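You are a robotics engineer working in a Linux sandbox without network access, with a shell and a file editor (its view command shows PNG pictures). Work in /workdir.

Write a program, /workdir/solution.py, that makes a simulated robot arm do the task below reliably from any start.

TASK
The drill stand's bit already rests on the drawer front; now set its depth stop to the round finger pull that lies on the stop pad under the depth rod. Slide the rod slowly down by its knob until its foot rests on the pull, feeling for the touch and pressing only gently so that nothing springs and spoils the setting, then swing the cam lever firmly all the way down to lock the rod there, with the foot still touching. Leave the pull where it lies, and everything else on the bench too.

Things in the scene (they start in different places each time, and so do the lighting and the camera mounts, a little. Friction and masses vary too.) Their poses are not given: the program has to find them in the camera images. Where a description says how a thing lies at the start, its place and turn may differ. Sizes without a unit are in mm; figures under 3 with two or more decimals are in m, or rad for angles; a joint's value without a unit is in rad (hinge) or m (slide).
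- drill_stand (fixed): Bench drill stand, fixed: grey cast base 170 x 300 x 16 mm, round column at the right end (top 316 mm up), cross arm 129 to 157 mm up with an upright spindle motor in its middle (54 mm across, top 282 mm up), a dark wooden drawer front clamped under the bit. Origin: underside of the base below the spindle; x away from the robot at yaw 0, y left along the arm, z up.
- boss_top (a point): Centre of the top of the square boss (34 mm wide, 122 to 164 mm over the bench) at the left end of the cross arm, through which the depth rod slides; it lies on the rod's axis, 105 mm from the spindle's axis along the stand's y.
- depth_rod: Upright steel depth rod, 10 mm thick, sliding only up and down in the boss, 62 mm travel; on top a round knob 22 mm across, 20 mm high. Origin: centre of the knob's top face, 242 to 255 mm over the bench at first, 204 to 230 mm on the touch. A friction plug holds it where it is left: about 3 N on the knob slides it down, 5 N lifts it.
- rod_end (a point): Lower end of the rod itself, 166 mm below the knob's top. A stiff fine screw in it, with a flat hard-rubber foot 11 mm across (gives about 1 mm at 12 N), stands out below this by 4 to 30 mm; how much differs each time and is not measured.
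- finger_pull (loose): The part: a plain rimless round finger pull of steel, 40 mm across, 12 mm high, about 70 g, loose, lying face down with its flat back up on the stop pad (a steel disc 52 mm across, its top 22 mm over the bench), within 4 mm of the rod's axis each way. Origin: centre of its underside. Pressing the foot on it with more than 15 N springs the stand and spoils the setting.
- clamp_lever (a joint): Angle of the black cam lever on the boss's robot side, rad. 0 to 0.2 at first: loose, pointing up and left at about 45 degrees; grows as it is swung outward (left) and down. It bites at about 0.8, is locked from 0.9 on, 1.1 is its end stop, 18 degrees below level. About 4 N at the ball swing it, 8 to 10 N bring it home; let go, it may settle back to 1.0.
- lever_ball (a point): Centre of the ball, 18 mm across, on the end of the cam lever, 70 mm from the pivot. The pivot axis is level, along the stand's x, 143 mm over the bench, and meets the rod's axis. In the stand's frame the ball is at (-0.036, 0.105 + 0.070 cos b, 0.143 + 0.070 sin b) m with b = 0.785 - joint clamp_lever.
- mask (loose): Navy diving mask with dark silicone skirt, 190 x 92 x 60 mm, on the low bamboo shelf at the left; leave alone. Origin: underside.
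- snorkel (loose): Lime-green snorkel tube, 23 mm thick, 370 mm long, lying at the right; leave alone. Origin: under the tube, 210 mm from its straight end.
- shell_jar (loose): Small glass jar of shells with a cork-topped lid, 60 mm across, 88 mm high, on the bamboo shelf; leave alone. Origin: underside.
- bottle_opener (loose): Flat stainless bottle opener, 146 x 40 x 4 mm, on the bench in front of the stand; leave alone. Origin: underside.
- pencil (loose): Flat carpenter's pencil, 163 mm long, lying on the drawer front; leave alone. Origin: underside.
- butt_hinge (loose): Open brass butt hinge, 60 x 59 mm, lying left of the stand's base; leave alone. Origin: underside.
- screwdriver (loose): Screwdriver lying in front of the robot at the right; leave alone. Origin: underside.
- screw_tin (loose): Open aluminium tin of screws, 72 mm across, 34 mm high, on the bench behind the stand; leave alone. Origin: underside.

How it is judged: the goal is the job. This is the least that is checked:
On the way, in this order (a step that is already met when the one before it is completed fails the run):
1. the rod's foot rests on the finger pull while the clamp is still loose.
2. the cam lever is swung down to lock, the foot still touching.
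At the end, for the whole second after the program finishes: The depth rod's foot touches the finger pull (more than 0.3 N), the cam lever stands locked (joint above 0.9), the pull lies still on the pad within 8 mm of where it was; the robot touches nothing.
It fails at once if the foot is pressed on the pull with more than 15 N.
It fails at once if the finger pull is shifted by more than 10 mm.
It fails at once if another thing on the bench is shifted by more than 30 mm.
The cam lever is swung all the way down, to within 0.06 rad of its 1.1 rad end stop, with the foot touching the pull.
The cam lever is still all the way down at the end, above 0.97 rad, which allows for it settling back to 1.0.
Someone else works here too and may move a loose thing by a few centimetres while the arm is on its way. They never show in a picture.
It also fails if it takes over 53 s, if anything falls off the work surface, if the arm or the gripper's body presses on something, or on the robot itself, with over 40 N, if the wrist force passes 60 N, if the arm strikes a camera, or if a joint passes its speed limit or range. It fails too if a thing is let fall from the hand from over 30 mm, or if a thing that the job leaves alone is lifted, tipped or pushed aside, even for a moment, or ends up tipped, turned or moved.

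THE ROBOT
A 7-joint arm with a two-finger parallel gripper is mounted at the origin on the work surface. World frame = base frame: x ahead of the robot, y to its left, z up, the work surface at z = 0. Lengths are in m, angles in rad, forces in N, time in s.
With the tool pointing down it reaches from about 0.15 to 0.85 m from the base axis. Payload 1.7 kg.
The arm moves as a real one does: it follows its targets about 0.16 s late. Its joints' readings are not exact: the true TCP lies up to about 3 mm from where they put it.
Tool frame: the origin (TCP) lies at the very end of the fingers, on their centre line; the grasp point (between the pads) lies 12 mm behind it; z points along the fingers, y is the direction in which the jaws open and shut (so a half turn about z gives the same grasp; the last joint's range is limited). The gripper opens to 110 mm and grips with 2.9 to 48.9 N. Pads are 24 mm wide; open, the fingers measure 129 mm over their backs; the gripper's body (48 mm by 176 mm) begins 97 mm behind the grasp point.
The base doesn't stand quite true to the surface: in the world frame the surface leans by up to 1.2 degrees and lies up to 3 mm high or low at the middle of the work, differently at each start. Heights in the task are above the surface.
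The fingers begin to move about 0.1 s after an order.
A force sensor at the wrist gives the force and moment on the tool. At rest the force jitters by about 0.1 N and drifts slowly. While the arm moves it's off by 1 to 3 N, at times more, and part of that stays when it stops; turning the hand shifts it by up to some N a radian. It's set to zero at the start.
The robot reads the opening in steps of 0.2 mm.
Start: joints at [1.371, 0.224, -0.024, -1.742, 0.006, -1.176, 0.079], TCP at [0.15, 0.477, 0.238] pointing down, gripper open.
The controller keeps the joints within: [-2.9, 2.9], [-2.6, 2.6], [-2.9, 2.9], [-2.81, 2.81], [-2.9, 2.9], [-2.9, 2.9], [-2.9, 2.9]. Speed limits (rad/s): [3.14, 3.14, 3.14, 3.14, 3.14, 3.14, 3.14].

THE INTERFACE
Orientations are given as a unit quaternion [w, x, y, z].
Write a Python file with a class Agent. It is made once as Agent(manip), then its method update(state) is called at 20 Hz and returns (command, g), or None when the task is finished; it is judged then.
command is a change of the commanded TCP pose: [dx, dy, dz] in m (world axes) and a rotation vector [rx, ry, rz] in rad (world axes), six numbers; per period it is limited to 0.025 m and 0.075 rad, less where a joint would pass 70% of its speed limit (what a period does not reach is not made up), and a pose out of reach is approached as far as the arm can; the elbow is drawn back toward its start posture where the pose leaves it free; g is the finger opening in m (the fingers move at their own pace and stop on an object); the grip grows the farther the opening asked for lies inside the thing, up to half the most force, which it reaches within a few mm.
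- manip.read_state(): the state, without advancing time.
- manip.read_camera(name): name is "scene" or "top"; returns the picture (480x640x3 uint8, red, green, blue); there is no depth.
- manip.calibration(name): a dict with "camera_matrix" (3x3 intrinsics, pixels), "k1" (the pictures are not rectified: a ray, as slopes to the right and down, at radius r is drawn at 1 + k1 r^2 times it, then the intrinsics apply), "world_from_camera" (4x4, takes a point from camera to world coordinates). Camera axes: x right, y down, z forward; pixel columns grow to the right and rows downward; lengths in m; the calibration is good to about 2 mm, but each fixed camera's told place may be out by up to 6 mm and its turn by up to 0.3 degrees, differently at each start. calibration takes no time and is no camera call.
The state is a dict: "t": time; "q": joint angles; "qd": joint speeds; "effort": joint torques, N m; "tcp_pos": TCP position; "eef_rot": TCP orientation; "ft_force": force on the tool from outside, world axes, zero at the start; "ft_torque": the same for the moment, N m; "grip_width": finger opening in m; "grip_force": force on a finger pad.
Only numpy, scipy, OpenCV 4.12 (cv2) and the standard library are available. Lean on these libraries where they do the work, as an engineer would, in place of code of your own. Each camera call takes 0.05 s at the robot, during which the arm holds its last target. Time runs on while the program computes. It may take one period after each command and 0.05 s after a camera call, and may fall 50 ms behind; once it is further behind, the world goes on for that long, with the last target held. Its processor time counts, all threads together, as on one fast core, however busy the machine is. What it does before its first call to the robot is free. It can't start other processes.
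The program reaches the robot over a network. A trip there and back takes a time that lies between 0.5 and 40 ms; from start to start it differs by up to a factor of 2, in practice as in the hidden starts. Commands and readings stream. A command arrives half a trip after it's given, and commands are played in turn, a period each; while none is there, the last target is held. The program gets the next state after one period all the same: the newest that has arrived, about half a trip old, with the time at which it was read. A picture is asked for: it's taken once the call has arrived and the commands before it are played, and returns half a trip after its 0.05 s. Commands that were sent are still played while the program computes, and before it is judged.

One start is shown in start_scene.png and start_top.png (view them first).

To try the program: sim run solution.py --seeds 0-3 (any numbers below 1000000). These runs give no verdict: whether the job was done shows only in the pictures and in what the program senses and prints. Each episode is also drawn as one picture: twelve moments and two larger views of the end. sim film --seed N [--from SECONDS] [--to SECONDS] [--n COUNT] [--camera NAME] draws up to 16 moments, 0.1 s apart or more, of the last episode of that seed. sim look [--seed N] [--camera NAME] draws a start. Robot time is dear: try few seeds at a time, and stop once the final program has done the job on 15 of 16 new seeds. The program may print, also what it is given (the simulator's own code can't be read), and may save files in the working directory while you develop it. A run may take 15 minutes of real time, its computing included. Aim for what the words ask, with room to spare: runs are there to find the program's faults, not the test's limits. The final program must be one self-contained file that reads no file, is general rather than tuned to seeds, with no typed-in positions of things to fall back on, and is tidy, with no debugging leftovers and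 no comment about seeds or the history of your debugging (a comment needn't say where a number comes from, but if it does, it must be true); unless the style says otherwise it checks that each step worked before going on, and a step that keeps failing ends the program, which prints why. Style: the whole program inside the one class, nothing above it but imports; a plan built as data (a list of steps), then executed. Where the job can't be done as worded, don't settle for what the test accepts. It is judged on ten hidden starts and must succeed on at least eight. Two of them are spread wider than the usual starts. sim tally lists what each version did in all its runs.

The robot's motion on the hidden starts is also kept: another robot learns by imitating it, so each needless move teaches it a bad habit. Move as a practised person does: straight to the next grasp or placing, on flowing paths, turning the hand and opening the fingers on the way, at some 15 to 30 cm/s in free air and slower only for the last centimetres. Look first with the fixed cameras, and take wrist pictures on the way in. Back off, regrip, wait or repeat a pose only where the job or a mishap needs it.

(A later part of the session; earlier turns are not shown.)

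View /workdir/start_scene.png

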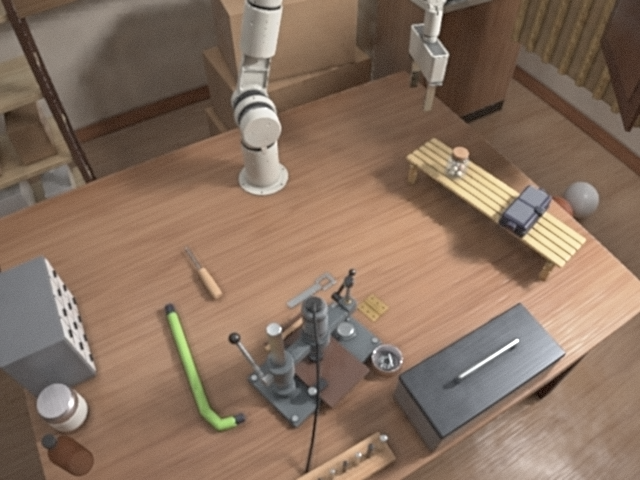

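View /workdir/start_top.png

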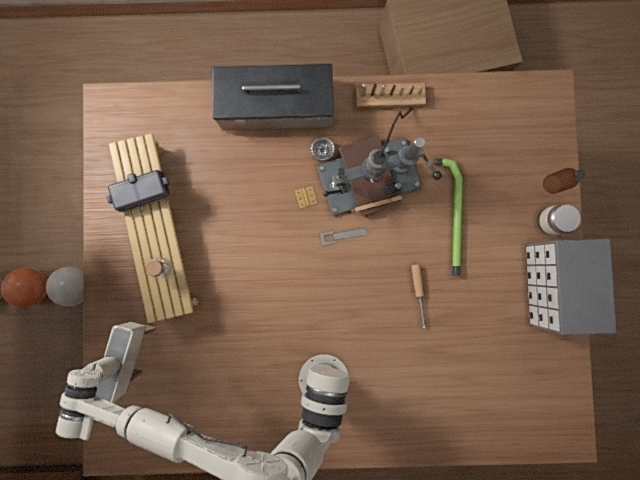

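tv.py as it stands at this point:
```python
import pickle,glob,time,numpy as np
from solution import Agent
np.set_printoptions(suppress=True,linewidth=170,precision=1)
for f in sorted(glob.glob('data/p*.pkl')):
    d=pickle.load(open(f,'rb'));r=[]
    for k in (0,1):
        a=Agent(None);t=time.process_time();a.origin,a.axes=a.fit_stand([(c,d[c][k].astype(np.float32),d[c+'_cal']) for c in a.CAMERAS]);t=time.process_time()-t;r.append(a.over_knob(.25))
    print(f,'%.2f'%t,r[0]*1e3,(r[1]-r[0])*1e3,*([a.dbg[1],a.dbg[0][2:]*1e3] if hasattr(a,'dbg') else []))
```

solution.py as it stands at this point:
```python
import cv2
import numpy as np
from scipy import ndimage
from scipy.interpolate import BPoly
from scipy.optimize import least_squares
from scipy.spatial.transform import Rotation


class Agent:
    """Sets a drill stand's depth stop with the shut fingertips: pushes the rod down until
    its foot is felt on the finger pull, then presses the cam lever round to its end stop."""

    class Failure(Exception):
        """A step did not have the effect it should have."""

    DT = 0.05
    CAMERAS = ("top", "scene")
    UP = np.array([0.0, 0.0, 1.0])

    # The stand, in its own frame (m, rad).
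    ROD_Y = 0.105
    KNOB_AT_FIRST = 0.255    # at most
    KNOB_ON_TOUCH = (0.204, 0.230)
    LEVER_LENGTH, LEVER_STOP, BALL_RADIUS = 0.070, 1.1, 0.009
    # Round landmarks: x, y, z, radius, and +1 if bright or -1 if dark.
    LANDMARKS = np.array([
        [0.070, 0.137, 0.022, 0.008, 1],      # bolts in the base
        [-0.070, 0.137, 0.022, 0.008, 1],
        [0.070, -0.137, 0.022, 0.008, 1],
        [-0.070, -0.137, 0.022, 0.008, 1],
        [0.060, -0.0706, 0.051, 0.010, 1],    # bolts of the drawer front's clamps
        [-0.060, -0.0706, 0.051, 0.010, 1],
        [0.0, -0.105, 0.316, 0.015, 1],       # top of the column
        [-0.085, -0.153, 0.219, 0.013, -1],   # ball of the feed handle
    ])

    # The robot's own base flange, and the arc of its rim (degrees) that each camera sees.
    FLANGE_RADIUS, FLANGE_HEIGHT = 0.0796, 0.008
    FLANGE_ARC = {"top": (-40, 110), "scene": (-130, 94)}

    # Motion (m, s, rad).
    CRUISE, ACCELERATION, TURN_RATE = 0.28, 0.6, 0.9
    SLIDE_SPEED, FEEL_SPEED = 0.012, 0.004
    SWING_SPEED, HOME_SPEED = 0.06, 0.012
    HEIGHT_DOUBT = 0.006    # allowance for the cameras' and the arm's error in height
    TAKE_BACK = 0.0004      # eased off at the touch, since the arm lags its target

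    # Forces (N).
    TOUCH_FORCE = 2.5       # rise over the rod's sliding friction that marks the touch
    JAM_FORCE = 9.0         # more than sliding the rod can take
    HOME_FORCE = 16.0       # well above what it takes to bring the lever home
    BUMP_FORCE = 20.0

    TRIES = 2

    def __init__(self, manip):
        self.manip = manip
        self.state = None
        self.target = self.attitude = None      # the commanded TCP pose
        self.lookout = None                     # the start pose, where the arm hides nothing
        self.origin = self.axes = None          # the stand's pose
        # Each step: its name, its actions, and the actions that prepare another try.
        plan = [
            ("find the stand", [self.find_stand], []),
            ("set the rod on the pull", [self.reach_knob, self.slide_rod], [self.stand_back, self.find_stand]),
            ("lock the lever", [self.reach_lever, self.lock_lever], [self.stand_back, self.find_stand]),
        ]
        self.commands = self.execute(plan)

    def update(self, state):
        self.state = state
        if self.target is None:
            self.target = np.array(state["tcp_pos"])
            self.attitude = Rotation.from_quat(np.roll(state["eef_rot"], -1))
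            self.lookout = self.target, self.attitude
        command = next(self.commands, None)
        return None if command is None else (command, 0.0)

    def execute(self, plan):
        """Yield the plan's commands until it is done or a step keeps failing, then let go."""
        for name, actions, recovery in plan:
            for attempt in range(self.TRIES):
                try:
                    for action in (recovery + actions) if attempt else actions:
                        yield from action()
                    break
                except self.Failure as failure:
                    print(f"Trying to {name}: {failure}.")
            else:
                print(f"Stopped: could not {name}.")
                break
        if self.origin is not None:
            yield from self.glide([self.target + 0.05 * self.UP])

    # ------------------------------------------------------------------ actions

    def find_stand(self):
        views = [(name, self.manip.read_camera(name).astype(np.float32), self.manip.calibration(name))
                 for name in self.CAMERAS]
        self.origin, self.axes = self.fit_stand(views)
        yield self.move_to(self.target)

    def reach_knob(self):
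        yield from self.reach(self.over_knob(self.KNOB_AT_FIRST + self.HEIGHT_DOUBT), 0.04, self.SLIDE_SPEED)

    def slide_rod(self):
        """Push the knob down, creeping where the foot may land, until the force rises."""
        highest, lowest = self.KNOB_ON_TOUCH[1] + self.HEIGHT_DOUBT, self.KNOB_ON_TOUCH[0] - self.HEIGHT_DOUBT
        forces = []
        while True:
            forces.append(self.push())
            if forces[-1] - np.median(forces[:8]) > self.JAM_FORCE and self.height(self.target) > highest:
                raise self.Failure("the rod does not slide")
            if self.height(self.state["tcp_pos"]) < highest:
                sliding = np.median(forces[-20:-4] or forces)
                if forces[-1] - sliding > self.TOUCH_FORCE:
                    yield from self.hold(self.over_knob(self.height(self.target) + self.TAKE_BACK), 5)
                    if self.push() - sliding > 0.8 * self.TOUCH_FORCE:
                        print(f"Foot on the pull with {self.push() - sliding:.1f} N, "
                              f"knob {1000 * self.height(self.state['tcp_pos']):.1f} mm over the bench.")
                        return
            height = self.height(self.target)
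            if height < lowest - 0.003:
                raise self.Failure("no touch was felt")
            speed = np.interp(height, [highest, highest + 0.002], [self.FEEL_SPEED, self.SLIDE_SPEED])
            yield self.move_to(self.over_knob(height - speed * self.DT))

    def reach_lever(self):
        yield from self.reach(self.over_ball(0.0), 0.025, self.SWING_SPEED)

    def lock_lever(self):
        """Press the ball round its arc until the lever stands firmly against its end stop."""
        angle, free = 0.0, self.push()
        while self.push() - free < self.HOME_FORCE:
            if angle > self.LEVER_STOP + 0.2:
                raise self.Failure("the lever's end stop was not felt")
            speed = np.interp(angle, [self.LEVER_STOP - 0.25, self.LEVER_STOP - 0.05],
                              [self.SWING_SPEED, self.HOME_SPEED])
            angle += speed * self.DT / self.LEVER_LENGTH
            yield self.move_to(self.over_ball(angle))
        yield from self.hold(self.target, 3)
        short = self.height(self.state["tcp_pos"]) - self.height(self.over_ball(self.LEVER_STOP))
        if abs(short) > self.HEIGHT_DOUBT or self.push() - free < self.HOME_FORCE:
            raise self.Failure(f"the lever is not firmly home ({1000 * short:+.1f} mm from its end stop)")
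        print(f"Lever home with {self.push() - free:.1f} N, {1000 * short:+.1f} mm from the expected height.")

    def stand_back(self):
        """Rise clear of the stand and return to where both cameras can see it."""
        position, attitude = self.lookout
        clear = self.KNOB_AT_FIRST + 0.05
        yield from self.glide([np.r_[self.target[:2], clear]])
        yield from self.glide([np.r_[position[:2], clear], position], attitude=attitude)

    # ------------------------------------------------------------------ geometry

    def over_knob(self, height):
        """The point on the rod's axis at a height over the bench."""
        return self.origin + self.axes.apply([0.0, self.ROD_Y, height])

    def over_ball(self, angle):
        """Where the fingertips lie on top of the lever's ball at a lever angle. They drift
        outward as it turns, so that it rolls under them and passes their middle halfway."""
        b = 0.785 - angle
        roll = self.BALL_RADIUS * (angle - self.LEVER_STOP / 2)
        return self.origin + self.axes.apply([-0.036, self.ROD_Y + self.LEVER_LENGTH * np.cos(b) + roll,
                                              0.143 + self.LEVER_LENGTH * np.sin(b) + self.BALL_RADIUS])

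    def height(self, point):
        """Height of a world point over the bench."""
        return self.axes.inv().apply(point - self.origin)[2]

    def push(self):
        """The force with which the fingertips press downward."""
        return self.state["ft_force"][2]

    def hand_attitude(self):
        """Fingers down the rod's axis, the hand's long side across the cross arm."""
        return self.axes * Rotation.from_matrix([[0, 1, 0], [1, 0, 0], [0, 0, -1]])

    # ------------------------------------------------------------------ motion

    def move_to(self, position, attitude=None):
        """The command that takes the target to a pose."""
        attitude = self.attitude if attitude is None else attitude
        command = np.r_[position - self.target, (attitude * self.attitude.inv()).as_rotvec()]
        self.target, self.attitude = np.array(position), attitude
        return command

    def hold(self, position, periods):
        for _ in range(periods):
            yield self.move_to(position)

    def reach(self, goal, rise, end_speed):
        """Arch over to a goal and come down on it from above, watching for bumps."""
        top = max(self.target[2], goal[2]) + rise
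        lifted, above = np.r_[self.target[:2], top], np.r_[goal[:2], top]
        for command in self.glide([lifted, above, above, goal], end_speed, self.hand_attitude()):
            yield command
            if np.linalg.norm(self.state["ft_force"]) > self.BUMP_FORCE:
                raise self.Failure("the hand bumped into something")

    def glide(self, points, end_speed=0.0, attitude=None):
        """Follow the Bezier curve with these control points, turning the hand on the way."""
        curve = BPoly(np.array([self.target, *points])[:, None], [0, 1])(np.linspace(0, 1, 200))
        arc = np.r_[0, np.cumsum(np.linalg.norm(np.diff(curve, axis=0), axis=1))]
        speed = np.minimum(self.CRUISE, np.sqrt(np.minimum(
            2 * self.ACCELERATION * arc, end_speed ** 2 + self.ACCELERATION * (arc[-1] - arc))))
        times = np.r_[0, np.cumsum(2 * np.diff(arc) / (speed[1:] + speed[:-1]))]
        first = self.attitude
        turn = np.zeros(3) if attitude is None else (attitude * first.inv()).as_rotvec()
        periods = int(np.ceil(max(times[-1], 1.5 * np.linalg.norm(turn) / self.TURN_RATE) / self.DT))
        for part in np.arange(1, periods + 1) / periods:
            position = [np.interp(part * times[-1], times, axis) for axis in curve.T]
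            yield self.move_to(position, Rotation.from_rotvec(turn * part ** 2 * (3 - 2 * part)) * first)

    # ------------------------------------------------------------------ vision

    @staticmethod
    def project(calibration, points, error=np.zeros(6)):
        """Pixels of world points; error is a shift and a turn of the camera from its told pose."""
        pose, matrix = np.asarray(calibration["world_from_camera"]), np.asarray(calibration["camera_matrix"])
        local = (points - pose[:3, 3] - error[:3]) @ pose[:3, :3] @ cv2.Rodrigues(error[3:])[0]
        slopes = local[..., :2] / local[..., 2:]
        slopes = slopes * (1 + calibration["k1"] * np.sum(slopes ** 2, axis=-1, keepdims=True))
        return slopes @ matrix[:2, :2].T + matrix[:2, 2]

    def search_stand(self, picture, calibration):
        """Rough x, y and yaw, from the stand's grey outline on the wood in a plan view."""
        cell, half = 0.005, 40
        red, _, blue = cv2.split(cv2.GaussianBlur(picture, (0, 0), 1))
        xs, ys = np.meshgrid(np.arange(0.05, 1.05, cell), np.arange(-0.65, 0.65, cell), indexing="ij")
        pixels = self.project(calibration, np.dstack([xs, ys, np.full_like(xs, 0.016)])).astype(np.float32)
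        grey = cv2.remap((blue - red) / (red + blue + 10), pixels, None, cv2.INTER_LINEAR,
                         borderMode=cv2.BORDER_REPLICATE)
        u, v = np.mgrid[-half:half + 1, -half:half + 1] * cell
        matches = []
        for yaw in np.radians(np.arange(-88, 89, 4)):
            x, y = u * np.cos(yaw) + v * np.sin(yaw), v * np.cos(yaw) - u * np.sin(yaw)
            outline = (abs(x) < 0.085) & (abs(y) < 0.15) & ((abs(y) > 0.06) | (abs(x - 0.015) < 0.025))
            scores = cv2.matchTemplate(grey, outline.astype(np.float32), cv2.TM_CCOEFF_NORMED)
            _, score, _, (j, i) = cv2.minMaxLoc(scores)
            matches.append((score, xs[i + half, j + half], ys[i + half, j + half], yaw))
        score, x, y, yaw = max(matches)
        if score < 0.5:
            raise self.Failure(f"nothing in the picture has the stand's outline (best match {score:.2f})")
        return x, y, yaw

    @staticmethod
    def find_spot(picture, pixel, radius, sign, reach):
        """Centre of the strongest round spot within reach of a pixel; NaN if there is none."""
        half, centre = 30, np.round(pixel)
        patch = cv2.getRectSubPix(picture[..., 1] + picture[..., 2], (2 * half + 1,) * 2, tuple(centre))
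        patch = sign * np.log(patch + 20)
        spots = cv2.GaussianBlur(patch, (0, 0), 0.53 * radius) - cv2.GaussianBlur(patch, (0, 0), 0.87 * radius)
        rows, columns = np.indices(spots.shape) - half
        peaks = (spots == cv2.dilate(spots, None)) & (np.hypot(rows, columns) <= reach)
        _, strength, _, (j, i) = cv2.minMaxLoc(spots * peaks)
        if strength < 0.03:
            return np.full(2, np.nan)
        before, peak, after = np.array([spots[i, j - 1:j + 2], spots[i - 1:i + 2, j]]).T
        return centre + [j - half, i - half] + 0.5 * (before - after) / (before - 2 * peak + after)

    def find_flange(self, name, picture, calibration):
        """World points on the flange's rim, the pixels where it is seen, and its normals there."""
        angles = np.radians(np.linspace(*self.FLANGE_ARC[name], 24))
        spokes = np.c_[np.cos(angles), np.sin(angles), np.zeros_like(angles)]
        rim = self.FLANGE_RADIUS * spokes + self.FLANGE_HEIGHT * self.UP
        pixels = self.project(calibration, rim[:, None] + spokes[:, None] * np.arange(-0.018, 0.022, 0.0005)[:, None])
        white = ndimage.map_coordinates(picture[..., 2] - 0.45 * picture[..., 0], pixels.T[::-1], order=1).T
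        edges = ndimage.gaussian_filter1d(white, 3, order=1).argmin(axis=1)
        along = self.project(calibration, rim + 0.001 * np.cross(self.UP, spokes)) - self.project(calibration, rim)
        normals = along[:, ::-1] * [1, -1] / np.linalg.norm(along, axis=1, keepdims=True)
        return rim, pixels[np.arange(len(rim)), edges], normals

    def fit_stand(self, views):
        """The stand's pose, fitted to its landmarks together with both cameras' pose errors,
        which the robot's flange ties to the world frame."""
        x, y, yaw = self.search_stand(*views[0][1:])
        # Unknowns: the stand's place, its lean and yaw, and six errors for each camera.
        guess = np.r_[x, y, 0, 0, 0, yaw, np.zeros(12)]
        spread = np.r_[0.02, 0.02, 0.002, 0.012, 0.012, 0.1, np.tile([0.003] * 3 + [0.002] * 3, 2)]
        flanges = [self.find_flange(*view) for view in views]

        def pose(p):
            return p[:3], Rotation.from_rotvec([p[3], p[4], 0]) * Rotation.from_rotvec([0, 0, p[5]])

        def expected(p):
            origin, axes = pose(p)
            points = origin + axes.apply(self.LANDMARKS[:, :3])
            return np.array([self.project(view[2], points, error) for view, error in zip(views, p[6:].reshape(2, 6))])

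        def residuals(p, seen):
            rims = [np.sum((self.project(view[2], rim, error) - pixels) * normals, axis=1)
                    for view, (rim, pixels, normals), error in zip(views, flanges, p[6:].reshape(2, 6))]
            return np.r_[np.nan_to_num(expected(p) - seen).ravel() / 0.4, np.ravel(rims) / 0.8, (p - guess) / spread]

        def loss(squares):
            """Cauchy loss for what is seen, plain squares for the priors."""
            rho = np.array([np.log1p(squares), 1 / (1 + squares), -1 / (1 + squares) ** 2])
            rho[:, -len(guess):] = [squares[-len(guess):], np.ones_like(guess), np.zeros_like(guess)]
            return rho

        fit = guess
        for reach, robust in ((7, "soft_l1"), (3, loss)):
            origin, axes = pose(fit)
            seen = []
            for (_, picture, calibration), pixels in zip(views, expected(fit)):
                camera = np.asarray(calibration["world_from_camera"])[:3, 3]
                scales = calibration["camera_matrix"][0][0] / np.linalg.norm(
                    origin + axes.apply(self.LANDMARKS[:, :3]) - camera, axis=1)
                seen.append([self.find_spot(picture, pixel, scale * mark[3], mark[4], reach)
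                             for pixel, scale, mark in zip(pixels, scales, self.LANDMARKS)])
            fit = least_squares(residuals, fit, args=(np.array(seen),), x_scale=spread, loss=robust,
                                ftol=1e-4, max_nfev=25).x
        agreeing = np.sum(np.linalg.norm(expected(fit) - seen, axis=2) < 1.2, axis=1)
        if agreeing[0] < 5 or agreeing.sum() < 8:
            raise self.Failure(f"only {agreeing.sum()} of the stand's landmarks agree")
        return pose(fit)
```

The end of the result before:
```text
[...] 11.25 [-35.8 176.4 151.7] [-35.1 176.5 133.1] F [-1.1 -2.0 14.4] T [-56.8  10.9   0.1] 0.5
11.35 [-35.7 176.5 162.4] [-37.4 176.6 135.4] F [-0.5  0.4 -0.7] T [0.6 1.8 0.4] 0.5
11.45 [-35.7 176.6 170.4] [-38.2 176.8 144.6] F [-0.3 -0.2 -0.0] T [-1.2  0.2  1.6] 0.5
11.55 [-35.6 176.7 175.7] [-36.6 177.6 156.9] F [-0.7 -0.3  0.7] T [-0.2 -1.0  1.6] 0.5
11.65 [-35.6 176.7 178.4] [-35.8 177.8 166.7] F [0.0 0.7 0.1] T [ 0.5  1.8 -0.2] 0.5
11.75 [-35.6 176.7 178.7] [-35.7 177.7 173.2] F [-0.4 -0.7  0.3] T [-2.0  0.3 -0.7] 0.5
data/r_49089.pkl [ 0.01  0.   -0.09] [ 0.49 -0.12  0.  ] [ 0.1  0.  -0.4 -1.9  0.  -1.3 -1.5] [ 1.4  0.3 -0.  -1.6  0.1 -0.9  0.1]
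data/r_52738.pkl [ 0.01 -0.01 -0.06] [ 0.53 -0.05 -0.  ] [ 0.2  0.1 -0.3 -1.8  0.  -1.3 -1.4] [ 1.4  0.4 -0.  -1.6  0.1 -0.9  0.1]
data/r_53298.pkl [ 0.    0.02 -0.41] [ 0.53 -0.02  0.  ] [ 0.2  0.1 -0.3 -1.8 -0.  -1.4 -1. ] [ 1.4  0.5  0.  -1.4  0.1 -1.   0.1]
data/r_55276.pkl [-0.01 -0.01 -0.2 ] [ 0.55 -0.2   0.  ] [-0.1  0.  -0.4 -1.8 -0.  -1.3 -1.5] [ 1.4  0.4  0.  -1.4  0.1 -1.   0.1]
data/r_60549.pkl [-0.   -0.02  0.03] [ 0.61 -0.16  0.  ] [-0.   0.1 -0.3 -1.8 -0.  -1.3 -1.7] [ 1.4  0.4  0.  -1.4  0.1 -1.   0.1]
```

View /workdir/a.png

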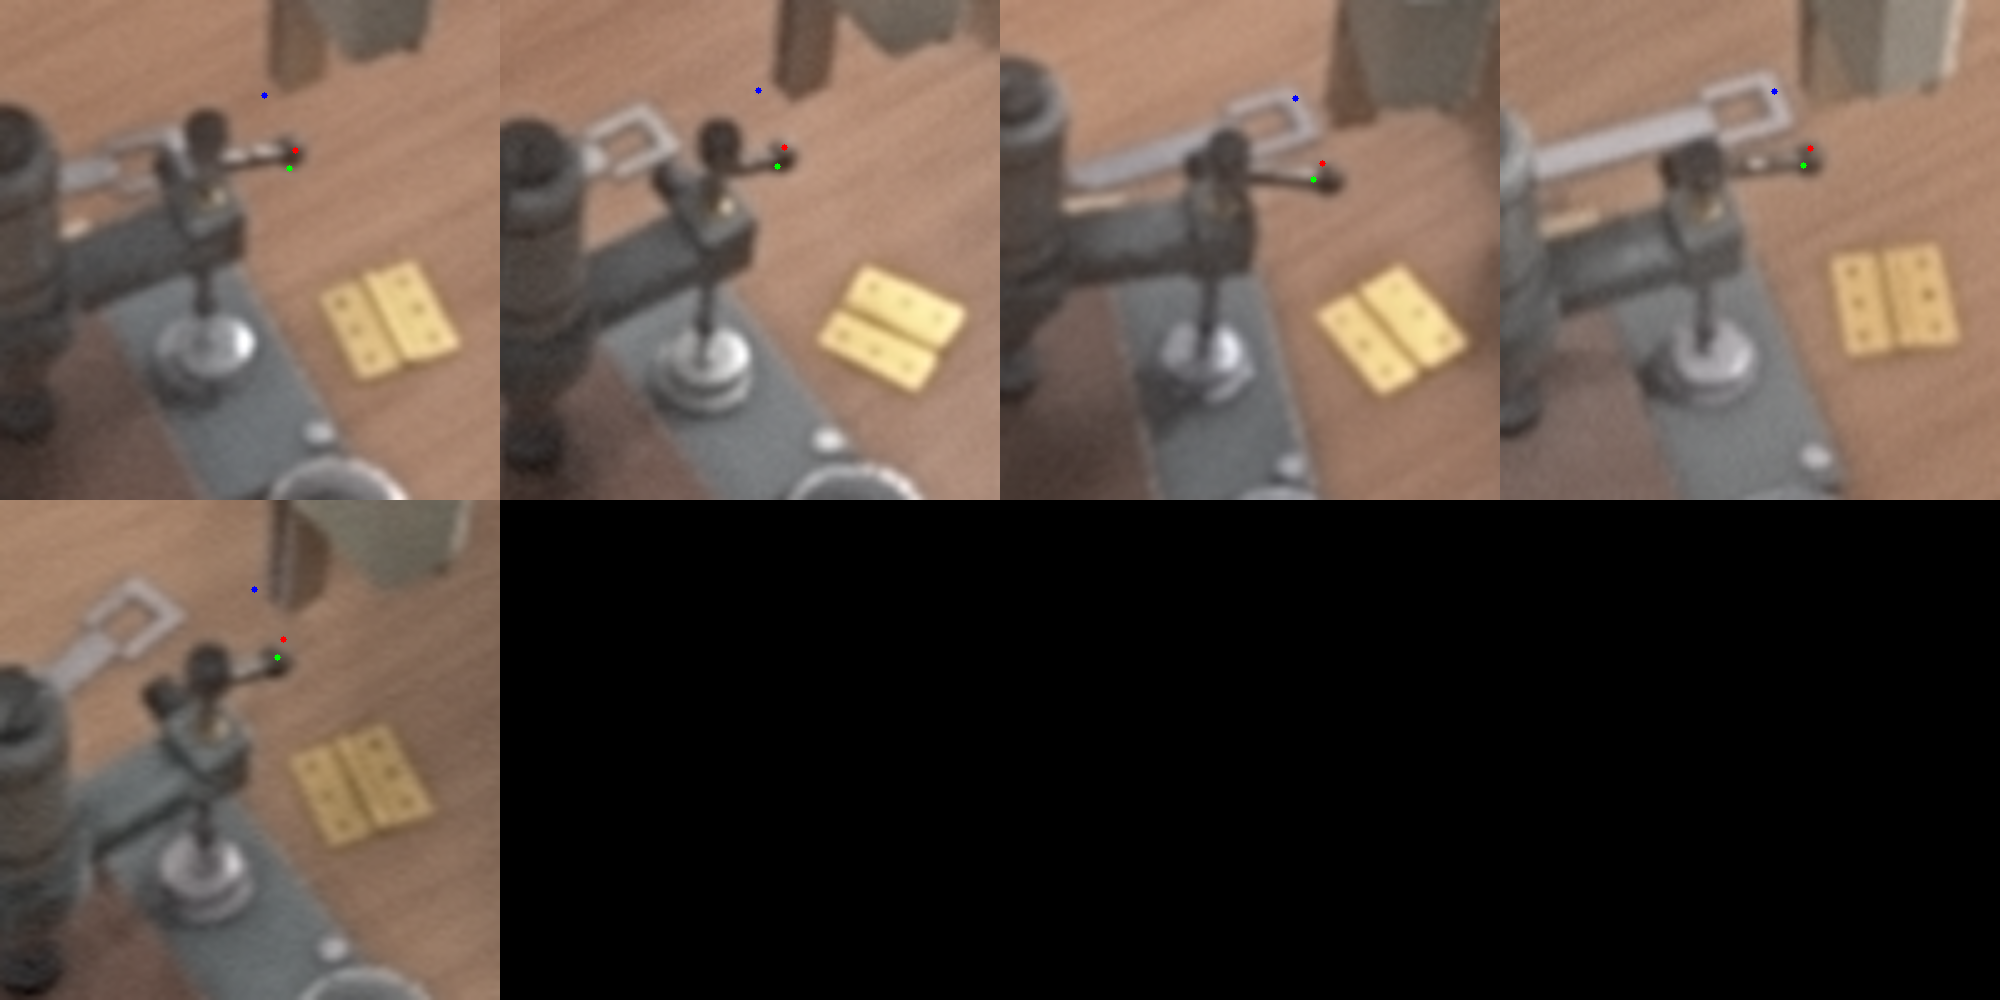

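```bash
cd /workdir; cat > edit2.py <<'E'
s=open('solution.py').read()
def rep(a,b):
    global s
    assert a in s,a
    s=s.replace(a,b)
rep("TAKE_BACK = 0.0004 ","TAKE_BACK = 0.0002 ")
rep("HOME_SPEED = 0.06, 0.012","HOME_SPEED = 0.06, 0.010")
rep("    JAM_FORCE =","    LEAST_FRICTION = 2.0    # assumed at least, so that meeting the knob is not taken for the touch\n    JAM_FORCE =")
rep("""            if forces[-1] - np.median(forces[:8]) >""","""            free = np.median(forces[:8])
            if forces[-1] - free >""")
rep("sliding = np.median(forces[-20:-4] or forces)","sliding = max(np.median(forces[-20:-4] or forces), free + self.LEAST_FRICTION)")
rep("""so that it rolls under them and passes their middle halfway.""","""so that it mostly rolls under them, passing their middle halfway.""")
rep("roll = self.BALL_RADIUS *","roll = 0.75 * self.BALL_RADIUS *")
rep('''        """Fingers down the rod's axis, the hand's long side across the cross arm."""
        return self.axes * Rotation''','''        """Fingers down the rod's axis, the hand's long side across the cross arm
        as nearly as the last joint's range allows."""
        x, y, _ = self.over_knob(0.0)
        excess = max(0.0, self.axes.as_rotvec()[2] - np.arctan2(y, x) - self.WRIST_REACH)
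        return self.axes * Rotation.from_rotvec(-excess * self.UP) * Rotation''')
rep("    HEIGHT_DOUBT =","    WRIST_REACH = 1.1       # most that the hand is turned left of the arm's bearing\n    HEIGHT_DOUBT =")
open('solution.py','w').write(s)
E
python3 edit2.py
cat > tv2.py <<'E'
import pickle,glob,numpy as np,cv2
src=open('solution.py').read().replace("        if agreeing[0]","        self.dbg=(agreeing,expected(fit),np.array(seen))\n        if agreeing[0]");exec(src)
np.set_printoptions(suppress=True,linewidth=170,precision=1)
rng=np.random.default_rng(0);ims=[]
for n,f in enumerate(sorted(glob.glob('data/p*.pkl'))):
    d=pickle.load(open(f,'rb'))
    def run(fn):
        a=Agent(None)
        try:a.origin,a.axes=a.fit_stand([fn(c,d[c][0].astype(np.float32),d[c+'_cal']) for c in a.CAMERAS])
        except a.Failure as e:return a,np.full(3,np.nan)
        return a,a.over_ball(.5)*1e3
    a,p=run(lambda *v:v);out=[]
    if n in(3,11,16,0):
        ag,e,s=a.dbg;c=e[1].mean(0);z=cv2.resize(cv2.getRectSubPix(d['scene'][0],(160,160),tuple(c)),None,fx=5,fy=5,interpolation=cv2.INTER_CUBIC)
        for P,col in((e[1],(0,255,0)),(s[1],(255,0,0))):
            for q in P:
                if np.isfinite(q[0]):cv2.circle(z,tuple(((q-c)*5+399.5).astype(int).tolist()),2,col,-1)
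        ims.append(z)
    def pert(c,im,cal):
        T=cal['world_from_camera'].copy();u=rng.normal(size=(2,3));u/=np.linalg.norm(u,axis=1)[:,None]
        T[:3,3]+=u[0]*.006;T[:3,:3]=T[:3,:3]@cv2.Rodrigues(u[1]*.005)[0]
        return c,np.clip(im*rng.uniform(.5,1.4)*rng.uniform(.92,1.08,3)+rng.normal(0,2,im.shape),0,255).astype(np.float32),{**cal,'world_from_camera':T}
    for k in range(6):
        b,q=run(pert);out.append('%.1f%s'%(np.linalg.norm(q-p),b.dbg[0]))
    print(n,a.dbg[0],*out)
cv2.imwrite('a.png',np.vstack([np.hstack(ims[:2]),np.hstack(ims[2:])])[...,::-1])
E
python3 tv2.py
```

View /workdir/a.png

```text
0 [7 5] nan[7 0] nan[7 0] 6.7[7 1] 2.2[7 5] nan[7 0] nan[7 0]
1 [8 5] 1.6[8 5] 1.4[8 5] 0.4[8 5] 2.1[8 5] 0.9[8 0] 1.3[8 5]
2 [8 6] 2.6[8 5] 1.9[8 6] 0.8[8 5] 1.5[8 5] 1.8[8 0] 2.4[8 0]
3 [7 3] 1.1[7 3] 2.2[7 3] 1.9[7 3] 3.2[7 1] 1.1[7 3] 1.7[7 3]
4 [7 6] 2.3[7 6] 1.4[7 6] nan[7 0] 1.8[7 6] 0.5[7 5] 1.6[7 6]
5 [8 6] 1.7[8 5] 2.8[8 5] 2.4[8 6] 2.3[8 5] 1.5[8 6] 1.6[8 6]
6 [7 6] 1.0[7 6] 1.7[8 6] 1.4[7 6] 1.7[8 0] nan[7 0] 1.4[7 6]
7 [8 7] 0.7[8 7] 3.0[8 0] 2.3[8 7] 1.2[8 7] 1.6[8 7] 1.0[8 7]
8 [8 7] 2.1[8 7] 2.9[8 3] 1.7[8 6] 1.5[8 7] 1.3[8 6] 0.5[8 7]
9 [8 5] 2.1[8 5] 0.6[8 5] 1.2[8 5] 0.8[8 5] 1.6[8 4] 2.9[8 4]
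10 [8 6] 1.4[8 6] 1.9[7 6] 2.7[8 6] 1.3[8 6] 2.1[8 6] 1.3[8 6]
11 [8 3] 2.7[8 4] 2.7[8 4] 1.6[8 4] 0.9[8 2] 1.4[8 4] 1.8[8 3]
12 [7 5] 1.4[7 4] 1.3[7 6] 0.2[7 6] 1.6[7 5] 2.8[7 5] 0.9[7 6]
13 [7 6] 2.3[7 6] 1.2[7 6] 1.4[7 6] 2.3[7 6] 1.1[7 6] 0.7[7 6]
14 [7 5] 1.3[8 5] nan[6 0] 1.6[7 5] 2.3[7 4] 1.5[8 5] 0.6[7 4]
15 [7 6] 2.0[6 6] nan[6 1] nan[7 0] 0.8[6 6] 0.8[8 6] 1.8[7 6]
16 [8 4] 1.1[8 4] 0.6[8 4] 1.2[8 4] 2.6[8 1] 1.7[7 4] 1.0[8 4]
17 [7 5] 2.0[7 5] 2.9[8 0] 1.7[8 0] 2.0[7 3] 1.5[7 5] 1.2[7 5]
18 [8 7] 0.9[8 7] 0.8[7 7] 1.5[7 7] 0.5[8 6] 1.0[8 7] 1.7[7 7]
19 [8 6] 2.6[8 6] 1.3[8 6] 2.4[8 6] 2.5[8 6] 1.3[8 5] 1.4[8 5]
```

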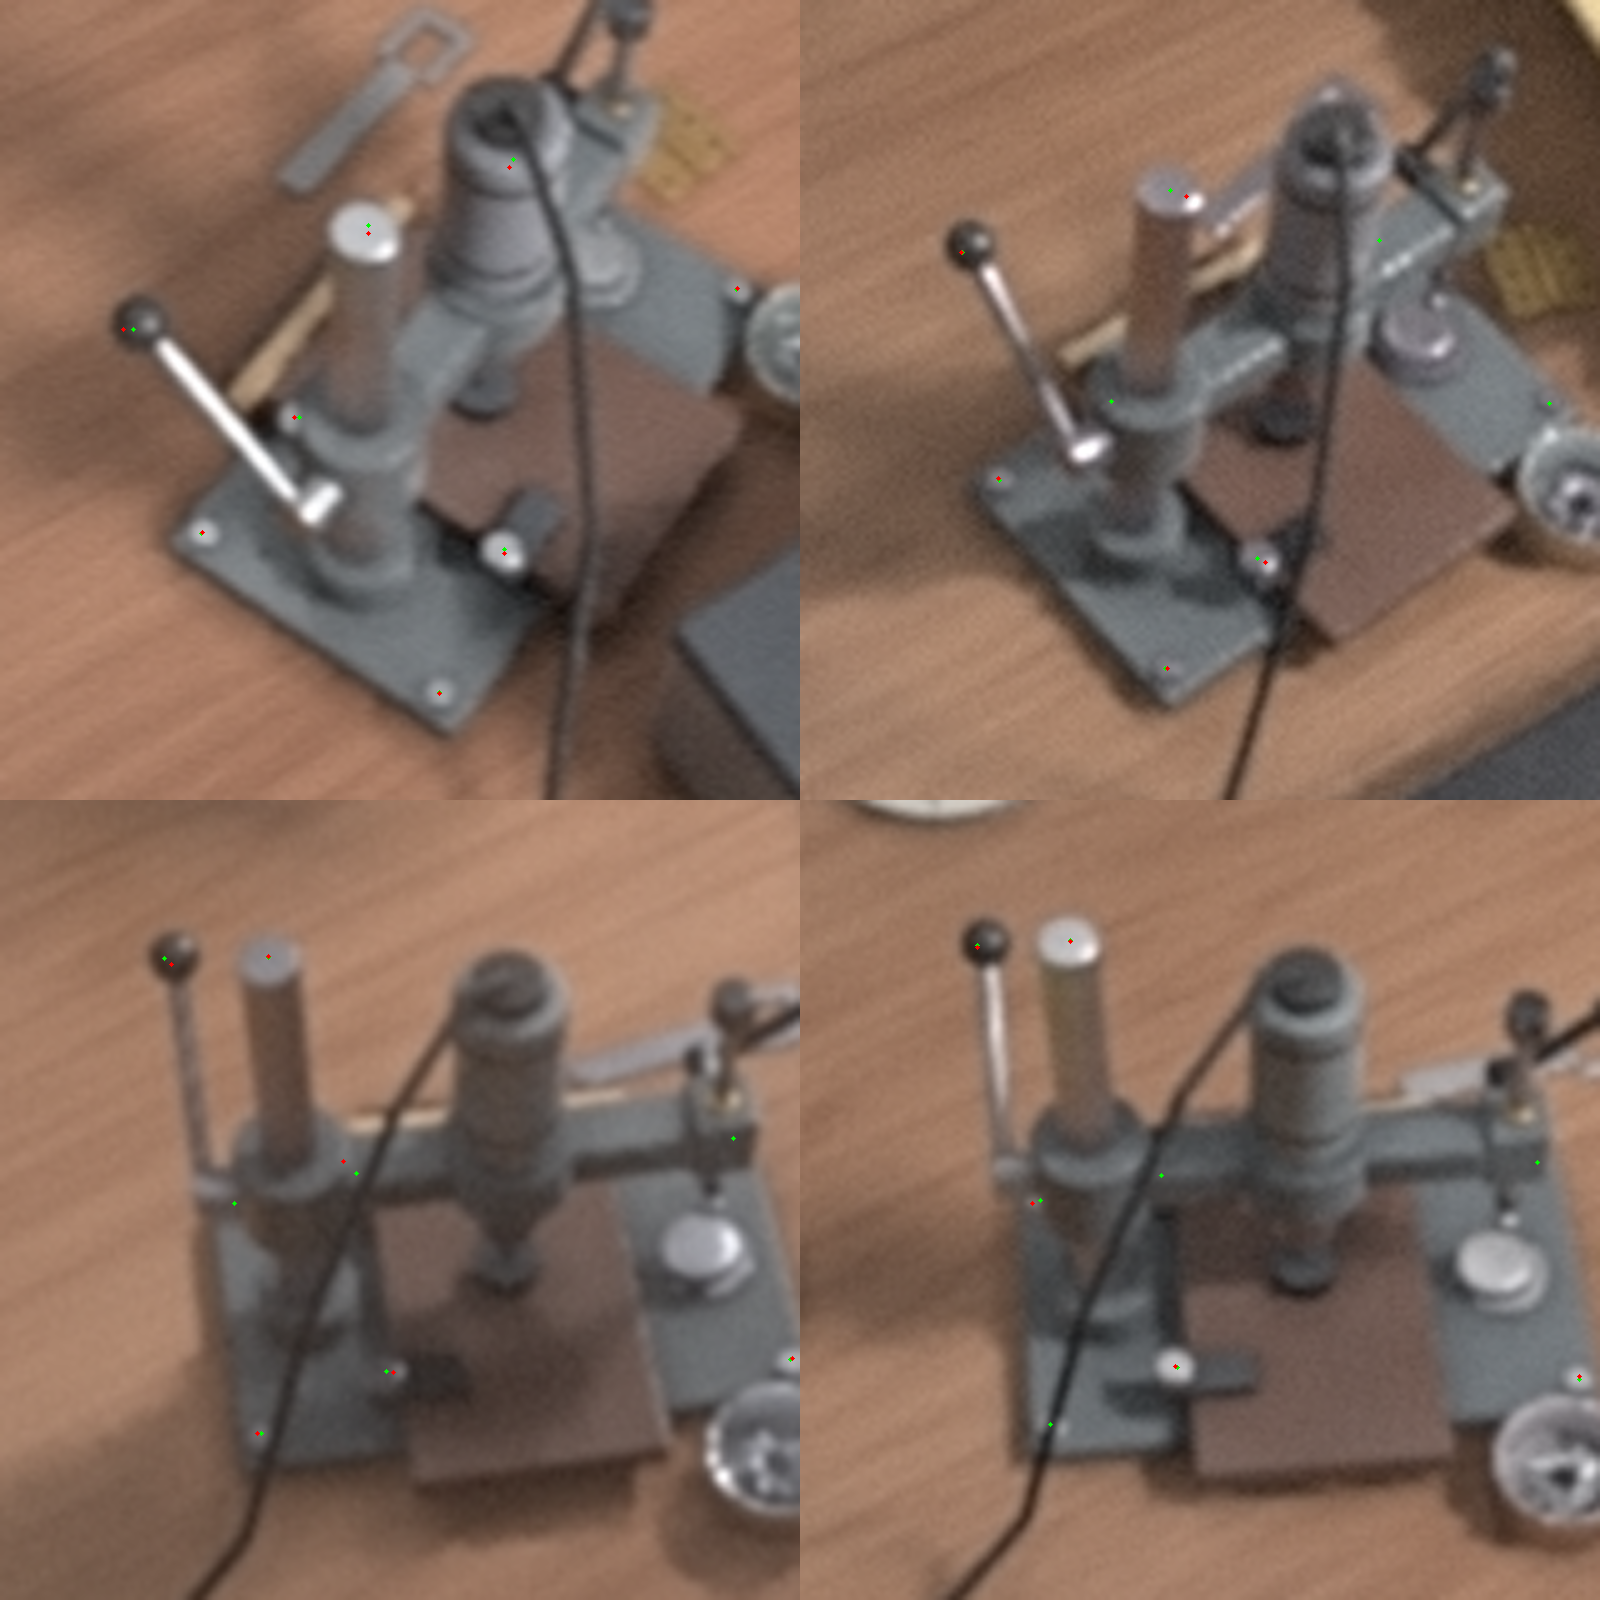

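```bash
cd /workdir; cat > edit3.py <<'E'
s=open('solution.py').read()
def rep(a,b):
    global s
    assert a in s,a
    s=s.replace(a,b)
rep('''        fit = guess
        for reach, robust in ((7, "soft_l1"), (3, loss)):''','''        # Search ever closer (pixels, for each camera), at first in the top view alone.
        fit = guess
        for reaches, robust in (((7, 0), "soft_l1"), ((4, 5), "soft_l1"), ((3, 3), loss)):''')
rep("for (_, picture, calibration), pixels in zip(views, expected(fit)):","for (_, picture, calibration), pixels, reach in zip(views, expected(fit), reaches):")
rep("(np.hypot(rows, columns) <= reach)","(np.hypot(rows, columns) < reach)")
rep("agreeing[0] < 5 or agreeing.sum() < 8","agreeing[0] < 4 or agreeing.sum() < 7")
open('solution.py','w').write(s)
E
python3 edit3.py; python3 tv2.py
cat solution.py - > dev.py <<'E'


class Agent(Agent):
    looks=0; levers=0
    def find_stand(self):
        yield from super().find_stand()
        self.looks+=1
        if self.looks==1: self.origin=self.origin+self.axes.apply([0.035,0,0])
    def reach_lever(self):
        self.levers+=1
        if self.levers==1: self.origin=self.origin+self.axes.apply([-0.035,0,0])
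        yield from super().reach_lever()
E
sim run dev.py --seeds 5
```

```text
0 [7 5] 3.4[7 6] 2.4[7 5] 1.6[7 5] 1.5[7 5] 1.3[7 5] 0.5[7 5]
1 [8 5] 1.6[8 5] 1.3[8 5] 0.9[8 5] 2.1[8 5] 1.5[8 5] 1.3[8 5]
2 [8 6] 2.5[8 5] 1.9[8 6] 0.8[8 5] 1.4[8 5] 0.6[8 5] 2.4[8 6]
3 [7 3] 1.1[7 3] 2.4[7 3] 1.8[7 4] 2.6[7 3] 1.0[7 3] 1.5[7 3]
4 [7 6] 2.3[7 6] 1.4[7 6] 1.6[7 6] 1.8[7 6] 0.5[7 5] 1.5[7 6]
5 [8 6] 1.3[8 5] 2.7[8 5] 2.1[8 6] 2.3[8 5] 1.8[8 6] 1.6[8 6]
6 [7 6] 0.7[7 6] 1.5[8 6] 1.5[7 6] 0.2[8 6] 1.5[7 6] 1.2[7 6]
7 [8 7] 0.7[8 7] 3.2[8 7] 2.3[8 7] 1.2[8 7] 1.5[8 7] 1.0[8 7]
8 [8 7] 2.1[8 7] 2.5[8 7] 1.7[8 6] 1.5[8 7] 1.3[8 6] 0.6[8 7]
9 [8 5] 2.1[8 5] 0.6[8 5] 1.2[8 5] 0.8[8 5] 1.6[8 4] 2.8[8 4]
10 [8 6] 1.4[8 6] 1.9[7 6] 2.7[8 6] 1.3[8 6] 2.1[8 6] 1.3[8 6]
11 [8 3] 2.7[8 4] 2.7[8 4] 1.6[8 4] 0.8[8 2] 1.5[8 4] 1.5[8 3]
12 [7 5] 1.2[7 6] 1.3[7 6] 0.2[7 6] 1.6[7 5] 2.5[7 5] 0.9[7 6]
13 [7 6] 2.3[7 6] 1.2[7 6] 1.4[7 6] 2.3[7 6] 1.1[7 6] 0.7[7 6]
14 [7 5] 1.3[8 5] 1.1[8 5] 1.6[7 5] 2.3[7 4] 1.5[8 5] 0.6[7 4]
15 [7 6] 2.1[6 6] 2.1[6 6] 1.0[7 6] 0.8[6 6] 0.8[8 6] 1.6[7 6]
16 [8 4] 1.1[8 4] 0.7[8 4] 1.2[8 4] 1.7[8 4] 1.7[7 4] 1.0[8 4]
17 [7 5] 2.0[7 5] 2.4[7 5] 0.7[7 5] 1.6[7 5] 1.5[7 5] 1.2[7 5]
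18 [8 7] 0.9[8 7] 0.8[7 7] 1.5[7 7] 0.5[8 6] 1.0[8 7] 1.6[7 7]
19 [8 6] 2.6[8 6] 1.5[8 6] 2.4[8 6] 2.5[8 6] 1.5[8 5] 1.5[8 5]
seed 5: ran (42.83 s, 0.43 s of it while the program computed)
  peaks (forces smoothed over 0.04 s; joint_speed as a share of its limit): {'wrist_N': 25.34, 'joint_speed': 0.28}
  printed:
    Trying to set the rod on the pull: no touch was felt.
    Foot on the pull with 4.7 N, knob 220.4 mm over the bench.
    Trying to lock the lever: the lever's end stop was not felt.
    Lever home with 23.4 N, +2.3 mm from the expected height.
seed 5 drawn, picture: /workdir/pics/film_26_5.png
1 run
```

```bash
cd /workdir; sim run solution.py --seeds 100-107; sed -n 1,235p solution.py
```

```text
seed 100: ran (16.35 s, 0.17 s of it while the program computed)
  peaks (forces smoothed over 0.04 s; joint_speed as a share of its limit): {'wrist_N': 22.99, 'joint_speed': 0.24}
  printed:
    Foot on the pull with 5.0 N, knob 214.7 mm over the bench.
    Lever home with 21.8 N, -0.2 mm from the expected height.
seed 101: ran (17.99 s, 0.17 s of it while the program computed)
  peaks (forces smoothed over 0.04 s; joint_speed as a share of its limit): {'wrist_N': 24.75, 'joint_speed': 0.27}
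  printed:
    Foot on the pull with 5.1 N, knob 207.3 mm over the bench.
    Lever home with 23.5 N, -0.3 mm from the expected height.
seed 102: ran (16.68 s, 0.22 s of it while the program computed)
  peaks (forces smoothed over 0.04 s; joint_speed as a share of its limit): {'wrist_N': 28.58, 'joint_speed': 0.34}
  printed:
    Foot on the pull with 4.7 N, knob 213.1 mm over the bench.
    Lever home with 26.7 N, -1.3 mm from the expected height.
seed 103: ran (13.27 s, 0.19 s of it while the program computed)
  peaks (forces smoothed over 0.04 s; joint_speed as a share of its limit): {'wrist_N': 28.49, 'joint_speed': 0.37}
  printed:
    Foot on the pull with 3.9 N, knob 229.6 mm over the bench.
    Lever home with 25.5 N, -1.4 mm from the expected height.
seed 104: ran (16.6 s, 0.14 s of it while the program computed)
  peaks (forces smoothed over 0.04 s; joint_speed as a share of its limit): {'wrist_N': 23.21, 'joint_speed': 0.24}
  printed:
    Foot on the pull with 5.2 N, knob 214.3 mm over the bench.
    Lever home with 22.2 N, +0.4 mm from the expected height.
seed 105: ran (15.88 s, 0.15 s of it while the program computed)
  peaks (forces smoothed over 0.04 s; joint_speed as a share of its limit): {'wrist_N': 24.86, 'joint_speed': 0.28}
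  printed:
    Foot on the pull with 4.7 N, knob 215.6 mm over the bench.
    Lever home with 22.3 N, +2.6 mm from the expected height.
seed 106: ran (18.56 s, 0.15 s of it while the program computed)
  peaks (forces smoothed over 0.04 s; joint_speed as a share of its limit): {'wrist_N': 26.39, 'joint_speed': 0.26}
  printed:
    Foot on the pull with 4.6 N, knob 207.9 mm over the bench.
    Lever home with 24.3 N, -0.1 mm from the expected height.
seed 107: ran (16.63 s, 0.17 s of it while the program computed)
  peaks (forces smoothed over 0.04 s; joint_speed as a share of its limit): {'wrist_N': 28.33, 'joint_speed': 0.34}
  printed:
    Foot on the pull with 5.1 N, knob 214.3 mm over the bench.
    Lever home with 26.9 N, -0.1 mm from the expected height.
seed 100 drawn, picture: /workdir/pics/film_34_100.png
seed 101 drawn, picture: /workdir/pics/film_34_101.png
seed 102 drawn, picture: /workdir/pics/film_34_102.png
seed 103 drawn, picture: /workdir/pics/film_34_103.png
seed 104 drawn, picture: /workdir/pics/film_34_104.png
seed 105 drawn, picture: /workdir/pics/film_34_105.png
seed 106 drawn, picture: /workdir/pics/film_34_106.png
seed 107 drawn, picture: /workdir/pics/film_34_107.png
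8 run
import cv2
import numpy as np
from scipy import ndimage
from scipy.interpolate import BPoly
from scipy.optimize import least_squares
from scipy.spatial.transform import Rotation


class Agent:
    """Sets a drill stand's depth stop with the shut fingertips: pushes the rod down until
    its foot is felt on the finger pull, then presses the cam lever round to its end stop."""

    class Failure(Exception):
        """A step did not have the effect it should have."""

    DT = 0.05
    CAMERAS = ("top", "scene")
    UP = np.array([0.0, 0.0, 1.0])

    # The stand, in its own frame (m, rad).
    ROD_Y = 0.105
    KNOB_AT_FIRST = 0.255    # at most
    KNOB_ON_TOUCH = (0.204, 0.230)
    LEVER_LENGTH, LEVER_STOP, BALL_RADIUS = 0.070, 1.1, 0.009
    # Round landmarks: x, y, z, radius, and +1 if bright or -1 if dark.
    LANDMARKS = np.array([
        [0.070, 0.137, 0.022, 0.008, 1],      # bolts in the base
        [-0.070, 0.137, 0.022, 0.008, 1],
        [0.070, -0.137, 0.022, 0.008, 1],
        [-0.070, -0.137, 0.022, 0.008, 1],
        [0.060, -0.0706, 0.051, 0.010, 1],    # bolts of the drawer front's clamps
        [-0.060, -0.0706, 0.051, 0.010, 1],
        [0.0, -0.105, 0.316, 0.015, 1],       # top of the column
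        [-0.085, -0.153, 0.219, 0.013, -1],   # ball of the feed handle
    ])

    # The robot's own base flange, and the arc of its rim (degrees) that each camera sees.
    FLANGE_RADIUS, FLANGE_HEIGHT = 0.0796, 0.008
    FLANGE_ARC = {"top": (-40, 110), "scene": (-130, 94)}

    # Motion (m, s, rad).
    CRUISE, ACCELERATION, TURN_RATE = 0.28, 0.6, 0.9
    SLIDE_SPEED, FEEL_SPEED = 0.012, 0.004
    SWING_SPEED, HOME_SPEED = 0.06, 0.010
    WRIST_REACH = 1.1       # most that the hand is turned left of the arm's bearing
    HEIGHT_DOUBT = 0.006    # allowance for the cameras' and the arm's error in height
    TAKE_BACK = 0.0002      # eased off at the touch, since the arm lags its target

    # Forces (N).
    TOUCH_FORCE = 2.5       # rise over the rod's sliding friction that marks the touch
    LEAST_FRICTION = 2.0    # assumed at least, so that meeting the knob is not taken for the touch
    JAM_FORCE = 9.0         # more than sliding the rod can take
    HOME_FORCE = 16.0       # well above what it takes to bring the lever home
    BUMP_FORCE = 20.0

    TRIES = 2

    def __init__(self, manip):
        self.manip = manip
        self.state = None
        self.target = self.attitude = None      # the commanded TCP pose
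        self.lookout = None                     # the start pose, where the arm hides nothing
        self.origin = self.axes = None          # the stand's pose
        # Each step: its name, its actions, and the actions that prepare another try.
        plan = [
            ("find the stand", [self.find_stand], []),
            ("set the rod on the pull", [self.reach_knob, self.slide_rod], [self.stand_back, self.find_stand]),
            ("lock the lever", [self.reach_lever, self.lock_lever], [self.stand_back, self.find_stand]),
        ]
        self.commands = self.execute(plan)

    def update(self, state):
        self.state = state
        if self.target is None:
            self.target = np.array(state["tcp_pos"])
            self.attitude = Rotation.from_quat(np.roll(state["eef_rot"], -1))
            self.lookout = self.target, self.attitude
        command = next(self.commands, None)
        return None if command is None else (command, 0.0)

    def execute(self, plan):
        """Yield the plan's commands until it is done or a step keeps failing, then let go."""
        for name, actions, recovery in plan:
            for attempt in range(self.TRIES):
                try:
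                    for action in (recovery + actions) if attempt else actions:
                        yield from action()
                    break
                except self.Failure as failure:
                    print(f"Trying to {name}: {failure}.")
            else:
                print(f"Stopped: could not {name}.")
                break
        if self.origin is not None:
            yield from self.glide([self.target + 0.05 * self.UP])

    # ------------------------------------------------------------------ actions

    def find_stand(self):
        views = [(name, self.manip.read_camera(name).astype(np.float32), self.manip.calibration(name))
                 for name in self.CAMERAS]
        self.origin, self.axes = self.fit_stand(views)
        yield self.move_to(self.target)

    def reach_knob(self):
        yield from self.reach(self.over_knob(self.KNOB_AT_FIRST + self.HEIGHT_DOUBT), 0.04, self.SLIDE_SPEED)

    def slide_rod(self):
        """Push the knob down, creeping where the foot may land, until the force rises."""
        highest, lowest = self.KNOB_ON_TOUCH[1] + self.HEIGHT_DOUBT, self.KNOB_ON_TOUCH[0] - self.HEIGHT_DOUBT
        forces = []
        while True:
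            forces.append(self.push())
            free = np.median(forces[:8])
            if forces[-1] - free > self.JAM_FORCE and self.height(self.target) > highest:
                raise self.Failure("the rod does not slide")
            if self.height(self.state["tcp_pos"]) < highest:
                sliding = max(np.median(forces[-20:-4] or forces), free + self.LEAST_FRICTION)
                if forces[-1] - sliding > self.TOUCH_FORCE:
                    yield from self.hold(self.over_knob(self.height(self.target) + self.TAKE_BACK), 5)
                    if self.push() - sliding > 0.8 * self.TOUCH_FORCE:
                        print(f"Foot on the pull with {self.push() - sliding:.1f} N, "
                              f"knob {1000 * self.height(self.state['tcp_pos']):.1f} mm over the bench.")
                        return
            height = self.height(self.target)
            if height < lowest - 0.003:
                raise self.Failure("no touch was felt")
            speed = np.interp(height, [highest, highest + 0.002], [self.FEEL_SPEED, self.SLIDE_SPEED])
            yield self.move_to(self.over_knob(height - speed * self.DT))

    def reach_lever(self):
        yield from self.reach(self.over_ball(0.0), 0.025, self.SWING_SPEED)

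    def lock_lever(self):
        """Press the ball round its arc until the lever stands firmly against its end stop."""
        angle, free = 0.0, self.push()
        while self.push() - free < self.HOME_FORCE:
            if angle > self.LEVER_STOP + 0.2:
                raise self.Failure("the lever's end stop was not felt")
            speed = np.interp(angle, [self.LEVER_STOP - 0.25, self.LEVER_STOP - 0.05],
                              [self.SWING_SPEED, self.HOME_SPEED])
            angle += speed * self.DT / self.LEVER_LENGTH
            yield self.move_to(self.over_ball(angle))
        yield from self.hold(self.target, 3)
        short = self.height(self.state["tcp_pos"]) - self.height(self.over_ball(self.LEVER_STOP))
        if abs(short) > self.HEIGHT_DOUBT or self.push() - free < self.HOME_FORCE:
            raise self.Failure(f"the lever is not firmly home ({1000 * short:+.1f} mm from its end stop)")
        print(f"Lever home with {self.push() - free:.1f} N, {1000 * short:+.1f} mm from the expected height.")

    def stand_back(self):
        """Rise clear of the stand and return to where both cameras can see it."""
        position, attitude = self.lookout
        clear = self.KNOB_AT_FIRST + 0.05
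        yield from self.glide([np.r_[self.target[:2], clear]])
        yield from self.glide([np.r_[position[:2], clear], position], attitude=attitude)

    # ------------------------------------------------------------------ geometry

    def over_knob(self, height):
        """The point on the rod's axis at a height over the bench."""
        return self.origin + self.axes.apply([0.0, self.ROD_Y, height])

    def over_ball(self, angle):
        """Where the fingertips lie on top of the lever's ball at a lever angle. They drift
        outward as it turns, so that it mostly rolls under them, passing their middle halfway."""
        b = 0.785 - angle
        roll = 0.75 * self.BALL_RADIUS * (angle - self.LEVER_STOP / 2)
        return self.origin + self.axes.apply([-0.036, self.ROD_Y + self.LEVER_LENGTH * np.cos(b) + roll,
                                              0.143 + self.LEVER_LENGTH * np.sin(b) + self.BALL_RADIUS])

    def height(self, point):
        """Height of a world point over the bench."""
        return self.axes.inv().apply(point - self.origin)[2]

    def push(self):
        """The force with which the fingertips press downward."""
        return self.state["ft_force"][2]

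    def hand_attitude(self):
        """Fingers down the rod's axis, the hand's long side across the cross arm
        as nearly as the last joint's range allows."""
        x, y, _ = self.over_knob(0.0)
        excess = max(0.0, self.axes.as_rotvec()[2] - np.arctan2(y, x) - self.WRIST_REACH)
        return self.axes * Rotation.from_rotvec(-excess * self.UP) * Rotation.from_matrix([[0, 1, 0], [1, 0, 0], [0, 0, -1]])

    # ------------------------------------------------------------------ motion

    def move_to(self, position, attitude=None):
        """The command that takes the target to a pose."""
        attitude = self.attitude if attitude is None else attitude
        command = np.r_[position - self.target, (attitude * self.attitude.inv()).as_rotvec()]
        self.target, self.attitude = np.array(position), attitude
        return command

    def hold(self, position, periods):
        for _ in range(periods):
            yield self.move_to(position)

    def reach(self, goal, rise, end_speed):
        """Arch over to a goal and come down on it from above, watching for bumps."""
        top = max(self.target[2], goal[2]) + rise
        lifted, above = np.r_[self.target[:2], top], np.r_[goal[:2], top]
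        for command in self.glide([lifted, above, above, goal], end_speed, self.hand_attitude()):
            yield command
            if np.linalg.norm(self.state["ft_force"]) > self.BUMP_FORCE:
                raise self.Failure("the hand bumped into something")

    def glide(self, points, end_speed=0.0, attitude=None):
        """Follow the Bezier curve with these control points, turning the hand on the way."""
        curve = BPoly(np.array([self.target, *points])[:, None], [0, 1])(np.linspace(0, 1, 200))
        arc = np.r_[0, np.cumsum(np.linalg.norm(np.diff(curve, axis=0), axis=1))]
        speed = np.minimum(self.CRUISE, np.sqrt(np.minimum(
            2 * self.ACCELERATION * arc, end_speed ** 2 + self.ACCELERATION * (arc[-1] - arc))))
        times = np.r_[0, np.cumsum(2 * np.diff(arc) / (speed[1:] + speed[:-1]))]
        first = self.attitude
        turn = np.zeros(3) if attitude is None else (attitude * first.inv()).as_rotvec()
        periods = int(np.ceil(max(times[-1], 1.5 * np.linalg.norm(turn) / self.TURN_RATE) / self.DT))
        for part in np.arange(1, periods + 1) / periods:
            position = [np.interp(part * times[-1], times, axis) for axis in curve.T]
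            yield self.move_to(position, Rotation.from_rotvec(turn * part ** 2 * (3 - 2 * part)) * first)

    # ------------------------------------------------------------------ vision

    @staticmethod
    def project(calibration, points, error=np.zeros(6)):
        """Pixels of world points; error is a shift and a turn of the camera from its told pose."""
        pose, matrix = np.asarray(calibration["world_from_camera"]), np.asarray(calibration["camera_matrix"])
        local = (points - pose[:3, 3] - error[:3]) @ pose[:3, :3] @ cv2.Rodrigues(error[3:])[0]
        slopes = local[..., :2] / local[..., 2:]
        slopes = slopes * (1 + calibration["k1"] * np.sum(slopes ** 2, axis=-1, keepdims=True))
        return slopes @ matrix[:2, :2].T + matrix[:2, 2]

    def search_stand(self, picture, calibration):
        """Rough x, y and yaw, from the stand's grey outline on the wood in a plan view."""
        cell, half = 0.005, 40
```

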